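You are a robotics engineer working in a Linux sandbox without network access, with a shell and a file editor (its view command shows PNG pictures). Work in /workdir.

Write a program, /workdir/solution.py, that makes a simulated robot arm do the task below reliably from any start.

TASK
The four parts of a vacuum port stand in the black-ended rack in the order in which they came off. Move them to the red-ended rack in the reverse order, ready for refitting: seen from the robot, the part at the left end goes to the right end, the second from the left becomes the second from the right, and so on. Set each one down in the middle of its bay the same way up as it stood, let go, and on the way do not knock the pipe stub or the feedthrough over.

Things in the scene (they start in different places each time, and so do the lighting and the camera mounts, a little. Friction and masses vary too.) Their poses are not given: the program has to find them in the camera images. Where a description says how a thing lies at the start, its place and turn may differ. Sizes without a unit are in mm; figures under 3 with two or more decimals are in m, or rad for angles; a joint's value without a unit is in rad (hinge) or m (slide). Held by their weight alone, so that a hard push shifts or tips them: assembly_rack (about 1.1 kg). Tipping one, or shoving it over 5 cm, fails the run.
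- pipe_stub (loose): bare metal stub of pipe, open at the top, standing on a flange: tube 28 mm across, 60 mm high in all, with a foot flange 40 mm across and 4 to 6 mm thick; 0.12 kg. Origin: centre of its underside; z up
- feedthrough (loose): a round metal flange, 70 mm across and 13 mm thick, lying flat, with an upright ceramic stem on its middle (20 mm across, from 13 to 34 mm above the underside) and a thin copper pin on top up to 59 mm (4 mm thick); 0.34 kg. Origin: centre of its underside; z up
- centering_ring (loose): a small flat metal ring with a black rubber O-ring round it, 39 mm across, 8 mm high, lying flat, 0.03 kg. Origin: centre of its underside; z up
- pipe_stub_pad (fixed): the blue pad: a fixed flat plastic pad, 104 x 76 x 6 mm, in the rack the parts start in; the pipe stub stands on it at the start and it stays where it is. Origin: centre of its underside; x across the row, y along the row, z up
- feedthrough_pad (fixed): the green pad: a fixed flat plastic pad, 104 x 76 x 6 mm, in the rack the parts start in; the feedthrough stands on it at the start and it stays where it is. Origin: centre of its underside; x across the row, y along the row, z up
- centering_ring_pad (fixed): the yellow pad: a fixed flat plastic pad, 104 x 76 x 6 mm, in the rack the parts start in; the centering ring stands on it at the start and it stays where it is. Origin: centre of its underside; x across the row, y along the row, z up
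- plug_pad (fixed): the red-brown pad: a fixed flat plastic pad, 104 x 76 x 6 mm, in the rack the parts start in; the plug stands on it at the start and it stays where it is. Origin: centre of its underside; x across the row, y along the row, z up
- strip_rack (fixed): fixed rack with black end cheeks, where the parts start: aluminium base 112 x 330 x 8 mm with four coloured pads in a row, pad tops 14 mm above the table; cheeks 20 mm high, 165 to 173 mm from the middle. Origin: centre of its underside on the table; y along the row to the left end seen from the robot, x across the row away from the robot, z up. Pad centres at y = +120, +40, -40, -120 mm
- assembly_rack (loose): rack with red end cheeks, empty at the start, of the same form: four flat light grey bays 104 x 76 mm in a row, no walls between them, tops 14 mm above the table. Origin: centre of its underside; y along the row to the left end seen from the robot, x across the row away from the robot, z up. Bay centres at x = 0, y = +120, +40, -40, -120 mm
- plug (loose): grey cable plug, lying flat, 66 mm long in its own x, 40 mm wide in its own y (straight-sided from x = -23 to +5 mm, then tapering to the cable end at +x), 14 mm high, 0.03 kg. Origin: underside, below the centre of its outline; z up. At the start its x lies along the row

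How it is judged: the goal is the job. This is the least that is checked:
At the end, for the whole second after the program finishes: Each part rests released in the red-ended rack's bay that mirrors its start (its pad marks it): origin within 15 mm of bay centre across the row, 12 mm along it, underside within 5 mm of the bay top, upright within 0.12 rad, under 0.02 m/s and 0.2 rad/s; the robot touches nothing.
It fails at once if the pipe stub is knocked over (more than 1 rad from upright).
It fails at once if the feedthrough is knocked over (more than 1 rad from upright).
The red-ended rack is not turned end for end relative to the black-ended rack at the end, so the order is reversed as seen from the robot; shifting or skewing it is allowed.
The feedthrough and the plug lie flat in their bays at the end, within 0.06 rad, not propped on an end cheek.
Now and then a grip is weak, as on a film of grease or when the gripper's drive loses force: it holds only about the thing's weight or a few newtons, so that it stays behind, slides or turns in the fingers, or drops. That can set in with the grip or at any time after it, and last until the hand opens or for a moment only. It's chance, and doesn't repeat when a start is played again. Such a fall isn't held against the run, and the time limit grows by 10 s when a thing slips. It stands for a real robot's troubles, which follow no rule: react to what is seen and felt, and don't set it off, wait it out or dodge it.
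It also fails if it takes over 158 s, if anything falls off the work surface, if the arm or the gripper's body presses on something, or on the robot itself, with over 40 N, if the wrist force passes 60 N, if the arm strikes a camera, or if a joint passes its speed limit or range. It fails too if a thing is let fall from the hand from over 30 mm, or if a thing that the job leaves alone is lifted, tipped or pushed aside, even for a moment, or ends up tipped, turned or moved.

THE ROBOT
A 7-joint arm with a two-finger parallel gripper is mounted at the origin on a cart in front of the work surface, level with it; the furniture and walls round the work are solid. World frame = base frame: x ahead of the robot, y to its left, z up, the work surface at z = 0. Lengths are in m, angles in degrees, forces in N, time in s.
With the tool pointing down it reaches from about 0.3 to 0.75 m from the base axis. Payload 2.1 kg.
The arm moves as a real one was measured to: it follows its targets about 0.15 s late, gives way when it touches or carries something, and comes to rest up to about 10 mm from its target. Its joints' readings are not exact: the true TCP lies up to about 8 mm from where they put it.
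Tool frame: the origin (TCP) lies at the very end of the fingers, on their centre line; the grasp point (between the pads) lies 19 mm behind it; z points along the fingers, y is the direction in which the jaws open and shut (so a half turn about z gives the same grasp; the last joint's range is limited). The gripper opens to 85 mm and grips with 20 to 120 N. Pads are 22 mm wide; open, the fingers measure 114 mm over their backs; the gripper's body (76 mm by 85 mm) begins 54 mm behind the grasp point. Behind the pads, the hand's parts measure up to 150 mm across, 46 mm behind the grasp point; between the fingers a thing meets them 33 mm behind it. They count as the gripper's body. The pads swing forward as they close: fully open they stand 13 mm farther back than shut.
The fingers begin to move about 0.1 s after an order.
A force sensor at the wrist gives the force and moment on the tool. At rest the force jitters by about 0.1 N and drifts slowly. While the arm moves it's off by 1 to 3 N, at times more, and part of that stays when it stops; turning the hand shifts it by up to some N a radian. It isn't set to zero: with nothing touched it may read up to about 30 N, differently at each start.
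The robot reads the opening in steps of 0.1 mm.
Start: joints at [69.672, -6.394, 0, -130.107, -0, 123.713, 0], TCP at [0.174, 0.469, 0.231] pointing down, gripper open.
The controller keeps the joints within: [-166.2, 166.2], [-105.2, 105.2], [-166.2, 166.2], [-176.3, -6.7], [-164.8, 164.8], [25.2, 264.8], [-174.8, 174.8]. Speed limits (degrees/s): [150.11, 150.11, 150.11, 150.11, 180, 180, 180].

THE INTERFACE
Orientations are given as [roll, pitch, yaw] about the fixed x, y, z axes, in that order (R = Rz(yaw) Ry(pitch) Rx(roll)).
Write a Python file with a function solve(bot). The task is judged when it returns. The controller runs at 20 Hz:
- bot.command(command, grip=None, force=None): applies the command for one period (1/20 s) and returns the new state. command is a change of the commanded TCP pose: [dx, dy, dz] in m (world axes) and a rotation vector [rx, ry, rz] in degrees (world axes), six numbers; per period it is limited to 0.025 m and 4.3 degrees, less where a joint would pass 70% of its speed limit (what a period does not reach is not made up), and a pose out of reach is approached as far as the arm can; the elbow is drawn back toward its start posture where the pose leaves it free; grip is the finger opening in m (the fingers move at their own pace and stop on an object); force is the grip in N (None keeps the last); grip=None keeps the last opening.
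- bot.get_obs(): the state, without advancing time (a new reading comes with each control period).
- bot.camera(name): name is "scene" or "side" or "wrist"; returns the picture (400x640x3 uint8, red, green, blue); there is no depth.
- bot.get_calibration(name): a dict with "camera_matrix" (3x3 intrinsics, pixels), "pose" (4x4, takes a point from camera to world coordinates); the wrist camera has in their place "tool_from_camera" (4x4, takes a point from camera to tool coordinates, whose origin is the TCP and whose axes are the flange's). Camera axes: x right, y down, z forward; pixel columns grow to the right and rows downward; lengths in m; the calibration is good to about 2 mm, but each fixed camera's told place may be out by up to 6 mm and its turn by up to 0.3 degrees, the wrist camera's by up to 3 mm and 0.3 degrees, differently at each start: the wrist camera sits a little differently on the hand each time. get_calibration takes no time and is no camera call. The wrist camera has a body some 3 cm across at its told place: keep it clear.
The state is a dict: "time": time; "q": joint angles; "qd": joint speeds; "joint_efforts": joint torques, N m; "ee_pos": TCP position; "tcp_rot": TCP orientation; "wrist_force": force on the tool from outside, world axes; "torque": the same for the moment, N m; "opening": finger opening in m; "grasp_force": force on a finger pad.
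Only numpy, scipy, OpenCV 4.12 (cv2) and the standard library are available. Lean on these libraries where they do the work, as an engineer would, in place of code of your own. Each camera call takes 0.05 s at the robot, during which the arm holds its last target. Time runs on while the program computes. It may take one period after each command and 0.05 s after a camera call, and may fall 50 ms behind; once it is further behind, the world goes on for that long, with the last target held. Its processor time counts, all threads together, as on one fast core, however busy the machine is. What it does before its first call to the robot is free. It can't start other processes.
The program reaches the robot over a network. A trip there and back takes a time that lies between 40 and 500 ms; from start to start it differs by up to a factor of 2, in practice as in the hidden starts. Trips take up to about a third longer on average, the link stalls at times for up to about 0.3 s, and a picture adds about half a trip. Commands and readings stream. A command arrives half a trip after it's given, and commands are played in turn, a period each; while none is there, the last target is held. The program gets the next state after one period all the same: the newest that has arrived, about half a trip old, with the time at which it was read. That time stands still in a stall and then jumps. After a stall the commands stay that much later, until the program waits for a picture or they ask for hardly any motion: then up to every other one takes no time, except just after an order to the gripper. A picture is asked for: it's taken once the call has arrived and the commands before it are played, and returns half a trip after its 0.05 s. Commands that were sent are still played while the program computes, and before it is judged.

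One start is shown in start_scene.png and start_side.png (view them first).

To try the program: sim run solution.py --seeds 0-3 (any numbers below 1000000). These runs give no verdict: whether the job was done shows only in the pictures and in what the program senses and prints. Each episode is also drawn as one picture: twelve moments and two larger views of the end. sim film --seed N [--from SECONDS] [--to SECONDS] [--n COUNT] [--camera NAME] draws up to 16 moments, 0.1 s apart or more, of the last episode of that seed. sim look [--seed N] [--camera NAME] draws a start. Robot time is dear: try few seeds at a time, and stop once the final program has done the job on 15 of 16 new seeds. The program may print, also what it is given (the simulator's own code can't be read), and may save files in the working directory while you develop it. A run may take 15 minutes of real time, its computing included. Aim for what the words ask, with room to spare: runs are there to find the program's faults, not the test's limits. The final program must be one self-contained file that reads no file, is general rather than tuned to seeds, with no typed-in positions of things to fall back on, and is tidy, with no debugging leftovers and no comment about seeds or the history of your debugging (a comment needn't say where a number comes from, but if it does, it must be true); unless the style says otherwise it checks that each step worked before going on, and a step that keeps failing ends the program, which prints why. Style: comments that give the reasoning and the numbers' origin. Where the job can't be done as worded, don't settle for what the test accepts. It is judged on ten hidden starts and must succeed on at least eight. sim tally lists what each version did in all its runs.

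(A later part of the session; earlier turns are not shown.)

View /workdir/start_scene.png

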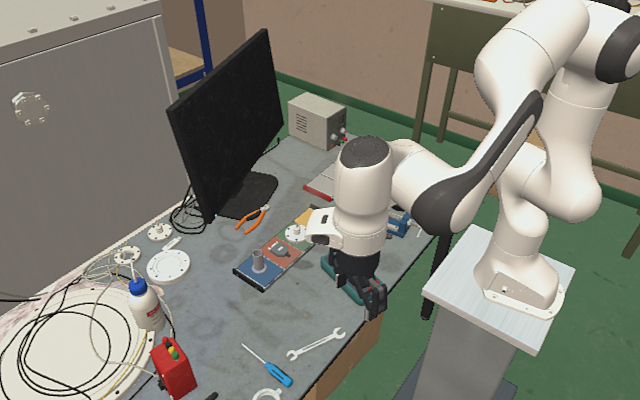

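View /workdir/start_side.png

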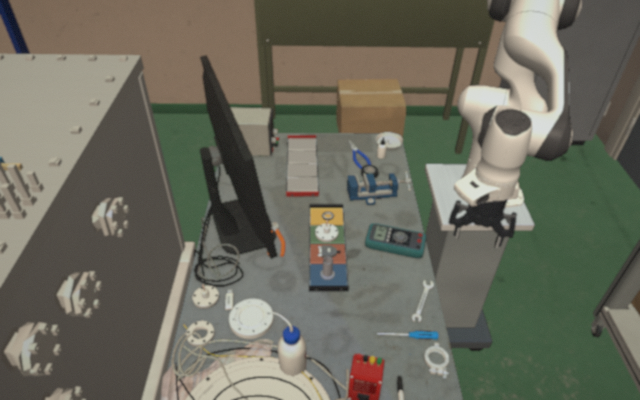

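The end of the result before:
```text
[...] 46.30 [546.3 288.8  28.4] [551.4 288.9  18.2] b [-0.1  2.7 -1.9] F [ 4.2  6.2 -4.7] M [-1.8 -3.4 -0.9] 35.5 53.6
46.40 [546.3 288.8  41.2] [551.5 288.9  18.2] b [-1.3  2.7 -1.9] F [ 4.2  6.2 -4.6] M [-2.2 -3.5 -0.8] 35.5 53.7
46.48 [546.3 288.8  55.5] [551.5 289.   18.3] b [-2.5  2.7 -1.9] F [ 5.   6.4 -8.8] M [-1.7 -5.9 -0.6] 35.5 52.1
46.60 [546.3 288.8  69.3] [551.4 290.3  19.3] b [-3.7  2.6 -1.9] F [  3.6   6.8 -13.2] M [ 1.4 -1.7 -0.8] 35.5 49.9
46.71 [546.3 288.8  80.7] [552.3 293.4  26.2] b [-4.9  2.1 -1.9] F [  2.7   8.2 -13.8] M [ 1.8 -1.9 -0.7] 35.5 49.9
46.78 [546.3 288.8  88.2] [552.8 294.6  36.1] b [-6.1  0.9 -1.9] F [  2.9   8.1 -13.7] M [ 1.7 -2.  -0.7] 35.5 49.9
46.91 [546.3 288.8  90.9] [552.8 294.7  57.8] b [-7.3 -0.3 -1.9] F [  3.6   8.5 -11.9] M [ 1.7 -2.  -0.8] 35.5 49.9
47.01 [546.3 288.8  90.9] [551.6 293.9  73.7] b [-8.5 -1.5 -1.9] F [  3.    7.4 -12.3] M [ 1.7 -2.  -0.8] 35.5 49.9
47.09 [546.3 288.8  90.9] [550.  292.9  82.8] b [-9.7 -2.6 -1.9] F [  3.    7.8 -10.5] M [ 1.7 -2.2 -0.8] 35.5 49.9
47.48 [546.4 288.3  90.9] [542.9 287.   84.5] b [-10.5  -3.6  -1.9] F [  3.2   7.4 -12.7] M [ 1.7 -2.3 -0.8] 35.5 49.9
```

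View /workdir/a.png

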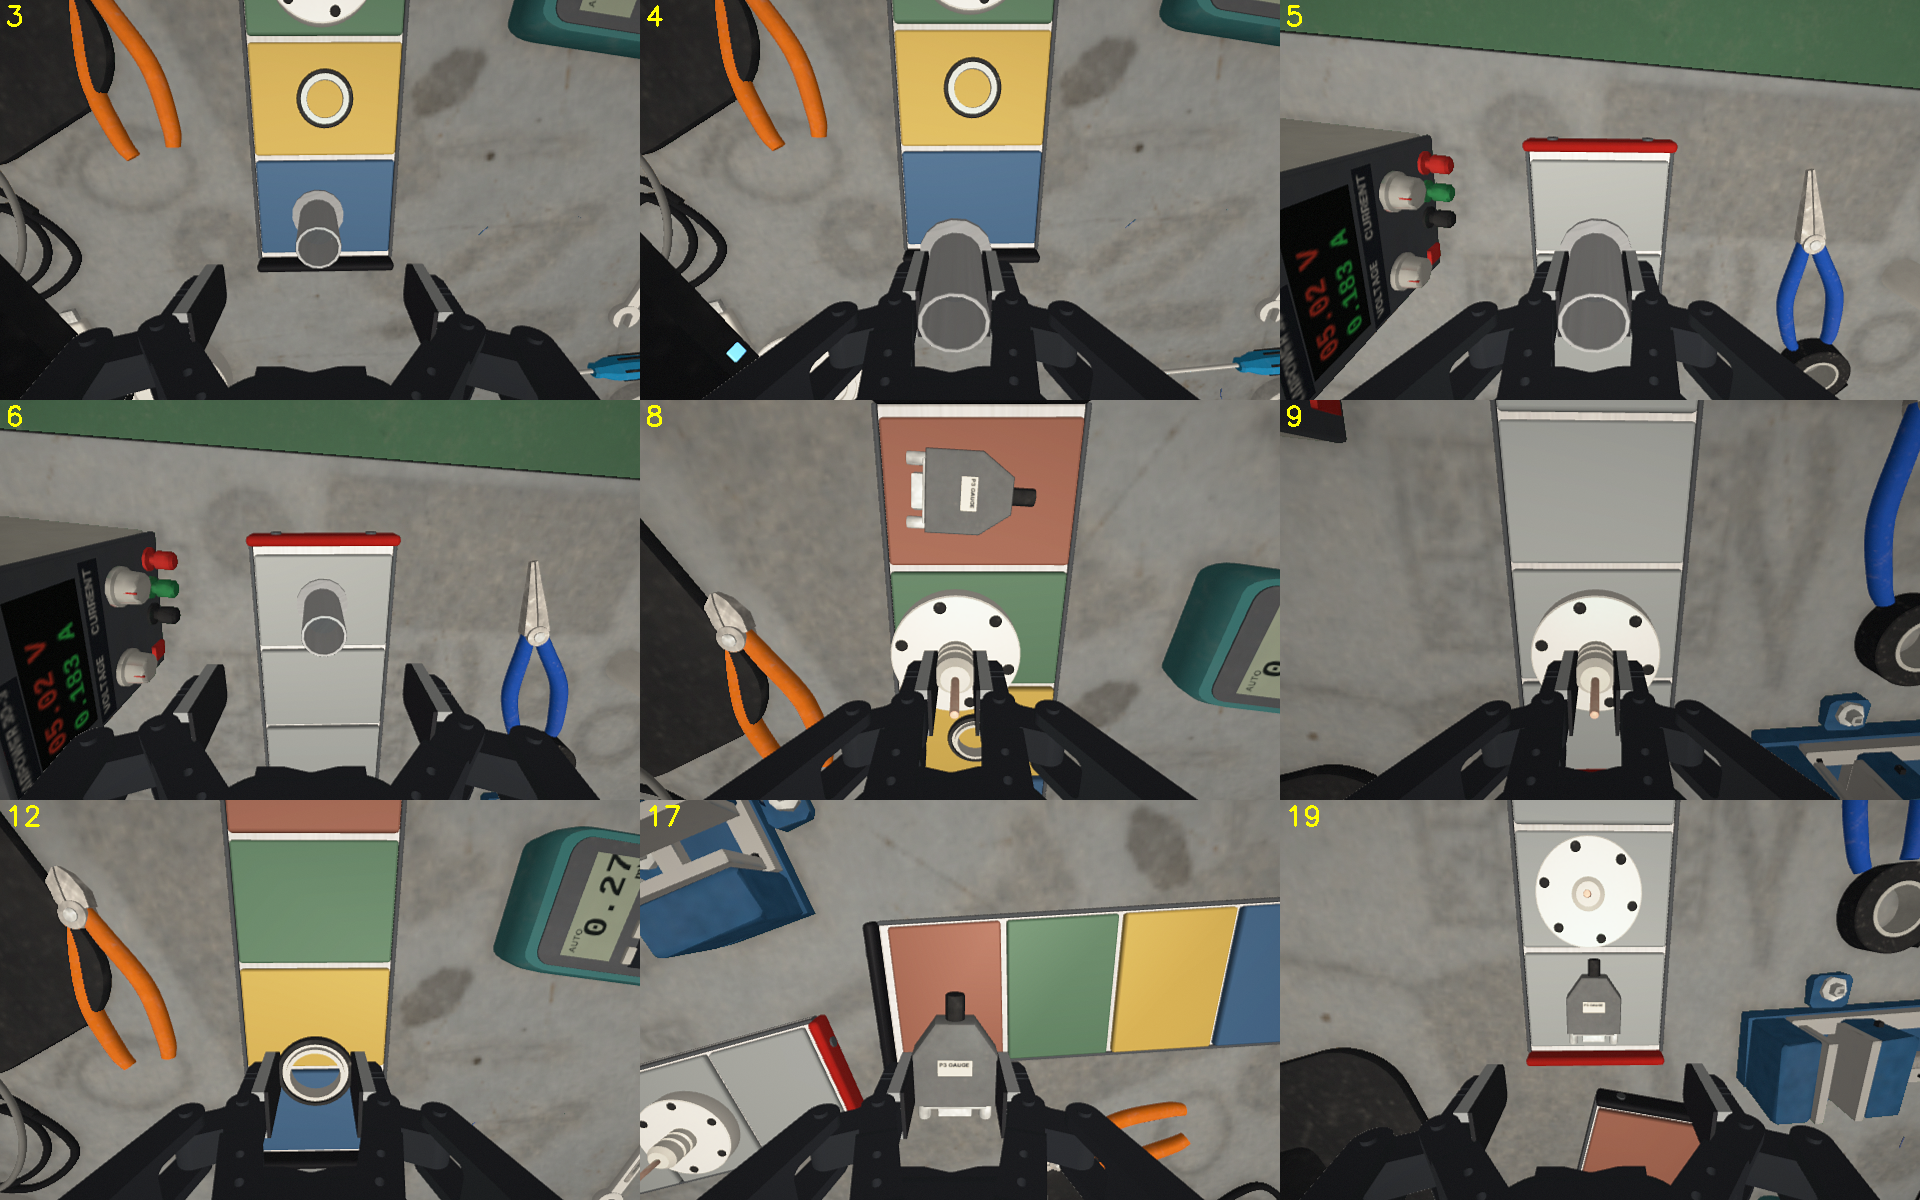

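```bash
cd /workdir; cat > id.py <<'E'
import pickle,numpy as np
from scipy.spatial.transform import Rotation as Ro
np.set_printoptions(precision=2,suppress=True,linewidth=200)
DH=[(0,.333,0),(0,0,-90),(0,.316,90),(.0825,0,90),(-.0825,.384,-90),(0,0,90),(.088,0,90)]
def fk(q,L):
    T=np.eye(4);Z=[];O=[]
    for (a,d,al),t in zip(DH,q):
        ca,sa=np.cos(np.radians(al)),np.sin(np.radians(al));c,s=np.cos(t),np.sin(t)
        T=T@np.array([[c,-s,0,a],[s*ca,c*ca,-sa,-d*sa],[s*sa,c*sa,ca,d*ca],[0,0,0,1]]);Z.append(T[:3,2]);O.append(T[:3,3])
    p=T[:3,3]+L*T[:3,2];Z=np.array(Z)
    return p,T[:3,:3],np.vstack([np.cross(Z,p-np.array(O)).T,Z.T])
if __name__=='__main__':
  D=pickle.load(open('d/p1_0.pkl','rb'));L=D['L']
  for i in (0,200,400):
    o=L[i][2];p,R,J=fk(np.radians(o['q']),0);print(R.T@(o['ee_pos']-p)*1e3,Ro.from_matrix(R).as_euler('xyz',degrees=True),o['tcp_rot'])
  Lt=(R.T@(o['ee_pos']-p))[2]
  for i,(p,y,o) in enumerate(L):
    if i%4 or not(i<135 or 330<i<500):continue
    k=max(i-3,0);p,y=L[k][:2]
    q=np.radians(o['q']);x,R,J=fk(q,Lt)
    e=np.r_[p-x,(Ro.from_euler('xyz',[180,0,y],degrees=True)*Ro.from_matrix(R).inv()).as_rotvec()]
    print(i,'e',np.degrees(np.linalg.pinv(J)@e),'qd',o['qd'].round(1),'q3',o['q'][2].round(2))
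E
python3 id.py
```

```text
[ -0.   -0.  280.4] [-180.      0.02   69.67] [-180.      0.02   69.67]
[  0.    0.  280.4] [-178.67   -0.63   90.75] [-178.67   -0.63   90.75]
[  0.   -0.  280.4] [-179.38    0.05   90.35] [-179.38    0.05   90.35]
0 e [-0.02 -0.02 -0.02 -0.03 -0.    0.03 -0.05] qd [-0.  -0.   0.1  0.   0.   0.  -0.1] q3 -0.0
4 e [-0.07 -0.04 -0.09 -0.07 -0.01  0.04 -0.23] qd [ 0.1  0.  -0.1  0.   0.   0.   0.1] q3 -0.0
8 e [-0.47 -0.23 -0.66 -0.39 -0.13  0.21 -1.92] qd [-1.4 -0.1 -3.9 -0.6 -0.   0.  -4.5] q3 -0.32
12 e [-0.56 -0.44 -0.81 -0.63 -0.36  0.49 -2.82] qd [ -5.7   0.1  -6.5  -1.1  -0.   -0.  -15.4] q3 -1.68
16 e [-0.99 -0.47 -1.36 -0.79 -0.67  0.85 -4.32] qd [ -9.   -0.1  -9.6  -1.3  -0.    0.  -24.4] q3 -3.14
20 e [-1.13  0.03 -1.55 -0.46 -0.9   1.23 -5.08] qd [-12.1   0.  -12.   -0.6  -1.1   0.1 -31.6] q3 -5.37
24 e [-1.02  1.18 -1.47  0.53 -0.81  1.45 -5.13] qd [-14.1   2.3 -12.5  -0.   -0.7   3.3 -36.6] q3 -8.06
28 e [-1.15  2.34 -1.64  1.98 -0.54  0.87 -5.85] qd [-15.5   8.4 -12.1   6.4   0.    3.5 -39.5] q3 -10.46
32 e [-1.15  3.06 -1.52  2.81  0.21  0.49 -6.11] qd [-16.5  13.7 -10.   13.    0.1   1.1 -39.4] q3 -12.71
36 e [-1.13  3.32 -1.11  3.26  1.39  0.2  -5.9 ] qd [-17.1  16.8  -6.6  16.9   0.1   0.  -36.6] q3 -14.47
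40 e [-1.27  3.42 -0.69  3.61  2.21 -0.33 -5.66] qd [-17.1  17.7  -2.9  18.7   5.1   0.1 -33.7] q3 -15.42
44 e [-1.38  3.3  -0.33  3.84  2.26 -1.07 -5.09] qd [-16.1  16.9   0.1  18.3   5.3   0.1 -27.8] q3 -15.67
48 e [-1.15  2.61  0.08  3.44  2.02 -1.81 -3.82] qd [-11.6  13.6   0.   15.4   3.9   0.  -19.8] q3 -15.67
52 e [-0.86  1.85  0.31  2.79  1.8  -2.28 -2.73] qd [ -9.    8.8   3.1  10.5   1.7  -1.2 -10.9] q3 -15.49
56 e [-0.54  1.04  0.37  1.84  1.5  -2.04 -1.75] qd [-6.3  3.5  5.4  4.8 -0.1 -1.9 -3. ] q3 -14.66
60 e [-0.45  0.76  0.25  1.42  1.16 -1.77 -1.36] qd [-4.2  0.   5.   0.6  0.1 -0.5 -0.1] q3 -13.5
64 e [-0.38  0.71  0.19  1.36  0.89 -1.72 -1.18] qd [-4.5 -0.   4.4  0.1  0.  -0.1 -0. ] q3 -12.57
68 e [-0.3   0.67  0.15  1.33  0.64 -1.71 -1.01] qd [-4.  -0.   4.3  0.2 -0.  -0.   0. ] q3 -11.72
72 e [-0.25  0.64  0.1   1.29  0.41 -1.71 -0.86] qd [-3.6 -0.1  3.8  0.1 -0.1  0.1 -0. ] q3 -10.95
76 e [-0.2   0.53  0.02  1.17  0.09 -1.67 -0.72] qd [-0.8  0.   0.7 -0.1 -0.  -0.1 -0.1] q3 -9.85
80 e [-0.72 -0.92 -0.36 -0.88 -0.08 -0.86 -1.9 ] qd [-9.1  0.   0.  -0.7  0.1 -1.2 -7.3] q3 -9.74
84 e [-1.17 -3.26 -0.8  -3.72 -0.47  0.3  -2.97] qd [-18.   -6.   -1.5 -10.8   0.   -0.  -18.1] q3 -9.79
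88 e [-0.99 -3.52 -0.81 -4.12 -0.83  1.23 -2.93] qd [-18.7 -14.6  -6.5 -17.   -0.8   0.  -24.1] q3 -10.8
92 e [-0.63 -2.41 -0.58 -3.02 -0.94  1.74 -2.33] qd [-16.5 -11.   -5.3 -13.2  -0.9  -0.1 -21.7] q3 -12.11
96 e [-0.25 -1.66 -0.29 -2.11 -1.    1.94 -1.5 ] qd [-11.4  -4.7  -0.9  -6.1  -0.2  -0.  -13.1] q3 -12.76
100 e [ 0.22 -1.26  0.07 -1.57 -1.04  1.89 -0.43] qd [-0.5 -0.7 -0.  -1.1 -0.   0.6 -1.8] q3 -12.77
104 e [ 0.06 -1.24 -0.08 -1.51 -1.02  1.8  -0.37] qd [-2.3  0.1  3.4  0.  -0.6  0.1 -0. ] q3 -12.31
108 e [ 0.07 -1.26 -0.07 -1.51 -0.99  1.78 -0.32] qd [-4.1  0.   3.5 -0.  -0.4  0.2  0. ] q3 -11.62
112 e [ 0.09 -1.27 -0.06 -1.51 -1.01  1.77 -0.26] qd [-3.4  0.1  3.7 -0.  -0.2  0.   0.1] q3 -10.88
116 e [ 0.09 -1.29 -0.07 -1.51 -1.02  1.75 -0.16] qd [-2.  -0.   2.  -0.  -0.3  0.1 -0. ] q3 -9.61
120 e [-0.06 -1.36 -0.18 -1.61 -1.01  1.77 -0.45] qd [-1.8 -0.1  0.8  0.1 -0.6  0.  -0. ] q3 -9.4
124 e [-0.73 -1.71 -0.67 -2.06 -0.84  1.9  -1.97] qd [-12.6  -1.5   0.2  -2.   -1.3  -0.  -10.6] q3 -9.36
128 e [-1.14 -1.75 -0.99 -2.11 -0.76  1.96 -2.99] qd [-17.8  -2.3  -5.9  -2.8  -0.    0.4 -22.1] q3 -9.79
132 e [-1.18 -1.25 -0.98 -1.52 -0.59  1.81 -3.31] qd [-18.7  -0.2  -8.4  -0.    0.    0.4 -26.7] q3 -11.35
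332 e [ 0.61  0.57 -0.51  1.25 -0.91 -1.63  1.03] qd [ 0.2 -0.  -0.2 -0.1  0.1 -0.1 -0. ] q3 4.02
336 e [ 0.85  0.05 -0.43  0.39 -0.91 -1.26  1.43] qd [ 1.5  0.   0.   0.1  0.  -0.8 -0.1] q3 4.0
340 e [ 1.75 -3.24 -0.12 -4.54 -0.88  1.1   3.1 ] qd [ 14.7  -4.6   0.2 -12.8  -0.1  -0.1  13.4] q3 4.0
344 e [ 1.35 -4.51 -0.14 -6.3  -0.74  3.41  2.97] qd [ 19.8 -19.9   3.5 -28.7  -0.    4.1  22.4] q3 4.47
348 e [ 0.69 -2.92 -0.32 -4.33 -0.69  3.26  2.09] qd [ 11.3 -16.6   0.1 -23.   -0.    7.4  12.9] q3 4.84
352 e [ 0.27 -0.3  -0.46 -1.68 -0.74  2.87  1.18] qd [-0.1 -0.5 -2.  -5.  -0.1  6.2  0. ] q3 4.74
356 e [ 0.66  3.36 -0.59 -0.47 -1.17  5.23  1.45] qd [ -0.   16.6  -1.  -10.2   0.   25.8   0. ] q3 4.41
360 e [ 1.    1.85 -0.87  0.76 -1.36  2.67  1.59] qd [ 1.1 25.9 -1.5  0.1 -0.1 25.9 -0. ] q3 4.22
364 e [ 0.99 -0.45 -0.85  0.18 -1.17  0.46  1.5 ] qd [ 1.1 -0.3 -0.7  5.2 -0.   0.1 -0.1] q3 3.94
368 e [ 0.9  -0.44 -0.81 -0.39 -1.08  0.46  1.43] qd [ 1.1  0.1 -1.1 -0.  -0.  -0.1  0.1] q3 3.78
372 e [ 0.83 -0.44 -0.73 -0.39 -0.95  0.46  1.34] qd [ 1.1 -0.  -1.2  0.   0.1  0.  -0. ] q3 3.55
376 e [ 0.77 -0.44 -0.67 -0.39 -0.86  0.46  1.28] qd [ 1.  -0.  -0.9 -0.   0.1  0.1 -0. ] q3 3.38
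380 e [ 0.67 -0.45 -0.57 -0.39 -0.7   0.47  1.17] qd [ 0.2 -0.  -0.2 -0.  -0.   0.  -0.1] q3 3.07
384 e [ 0.62 -0.39 -0.54 -0.28 -0.65  0.42  1.1 ] qd [ 0.4 -0.1 -0.7 -0.1  0.1  0.   0. ] q3 2.99
388 e [ 0.56 -0.29 -0.48 -0.1  -0.59  0.34  0.97] qd [ 0.3  0.1 -0.6  0.1  0.  -0.  -0. ] q3 2.84
392 e [ 0.53 -0.27 -0.42 -0.1  -0.52  0.33  0.92] qd [ 0.6  0.  -0.6  0.   0.1 -0.   0. ] q3 2.7
396 e [ 0.5  -0.27 -0.39 -0.1  -0.47  0.33  0.88] qd [ 0.7  0.  -0.5  0.1 -0.   0.1 -0. ] q3 2.61
400 e [ 0.42 -0.21 -0.35 -0.   -0.39  0.28  0.78] qd [ 0.3 -0.1 -0.5  0.1 -0.1  0.  -0.1] q3 2.47
404 e [ 0.35 -0.11 -0.34  0.16 -0.35  0.2   0.68] qd [ 0.2  0.  -0.5  0.2  0.   0.  -0. ] q3 2.41
408 e [ 0.35 -0.1  -0.27  0.11 -0.32  0.18  0.64] qd [ 0.1  0.1 -0.6  0.3 -0.   0.1 -0. ] q3 2.3
412 e [ 0.34 -0.09 -0.23  0.08 -0.27  0.18  0.61] qd [ 0.5  0.  -0.4  0.  -0.   0.  -0. ] q3 2.21
416 e [ 0.34 -0.16 -0.2  -0.03 -0.22  0.23  0.63] qd [ 0.5  0.  -0.4  0.1  0.   0.1  0. ] q3 2.12
420 e [ 0.37 -0.26 -0.17 -0.21 -0.19  0.31  0.68] qd [ 0.6 -0.1 -0.2  0.1 -0.  -0.  -0. ] q3 2.05
424 e [ 0.3  -0.28 -0.17 -0.24 -0.13  0.33  0.66] qd [ 0.7  0.  -0.4 -0.  -0.  -0.1 -0. ] q3 1.99
428 e [ 0.25 -0.28 -0.15 -0.24 -0.08  0.33  0.62] qd [ 0.5 -0.1 -0.6 -0.   0.1 -0.  -0.1] q3 1.91
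432 e [ 0.26 -0.34 -0.11 -0.35 -0.03  0.38  0.63] qd [ 0.6  0.  -0.2 -0.   0.  -0.1 -0. ] q3 1.81
436 e [ 0.31 -0.44 -0.1  -0.54 -0.03  0.46  0.71] qd [ 0.5  0.  -0.2  0.  -0.  -0.  -0. ] q3 1.8
440 e [ 0.23 -0.46 -0.11 -0.56  0.04  0.47  0.68] qd [ 0.1  0.1 -0.2  0.   0.1 -0.1 -0. ] q3 1.73
444 e [ 0.22 -0.46 -0.1  -0.56  0.05  0.47  0.67] qd [ 0.3 -0.1 -0.3  0.  -0.   0.1 -0. ] q3 1.7
448 e [ 0.23 -0.53 -0.08 -0.68  0.09  0.52  0.69] qd [ 0.4 -0.  -0.2 -0.   0.1  0.  -0. ] q3 1.64
452 e [ 0.23 -0.62 -0.07 -0.85  0.12  0.6   0.75] qd [ 0.6  0.  -0.1 -0.2  0.   0.   0. ] q3 1.61
456 e [ 0.19 -0.64 -0.08 -0.83  0.15  0.61  0.74] qd [ 0.5  0.  -0.3 -0.1  0.  -0.1  0.1] q3 1.57
460 e [ 0.18 -0.64 -0.06 -0.83  0.17  0.61  0.72] qd [ 0.1 -0.  -0.2 -0.1 -0.   0.  -0.1] q3 1.53
464 e [ 0.18 -0.4  -0.06 -0.75  0.18  0.82  0.72] qd [ 0.2 -0.  -0.2 -0.6 -0.1  0.   0.1] q3 1.49
468 e [ 0.17 -0.16 -0.05 -0.6   0.19  1.03  0.71] qd [ 0.2  0.  -0.2 -0.7 -0.1 -0.  -0. ] q3 1.46
472 e [ 0.17  0.09 -0.05 -0.43  0.2   1.25  0.71] qd [ 0.1 -0.  -0.1 -0.6  0.1 -0.   0. ] q3 1.42
476 e [ 0.17  0.33 -0.05 -0.34  0.2   1.46  0.7 ] qd [ 0.2 -0.1  0.  -0.3 -0.   0.   0. ] q3 1.4
480 e [ 0.17  0.57 -0.05 -0.2   0.21  1.67  0.7 ] qd [ 0.   0.3 -0.1 -0.5  0.   0.   0. ] q3 1.38
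484 e [ 0.16  0.67 -0.05 -0.15  0.21  1.88  0.7 ] qd [ 0.1  1.1 -0.1  0.   0.   0.  -0. ] q3 1.35
488 e [ 0.16  0.69 -0.04 -0.11  0.22  1.96  0.7 ] qd [ 0.1  1.2 -0.1 -0.1  0.   1.1 -0.1] q3 1.33
492 e [ 0.16  0.8  -0.04 -0.07  0.22  2.02  0.7 ] qd [ 0.   1.1 -0.1 -0.   0.   1.2 -0.1] q3 1.32
496 e [ 0.16  0.74 -0.04 -0.02  0.21  1.9   0.69] qd [-0.   1.1 -0.1 -0.   0.1  1.2  0. ] q3 1.29
```

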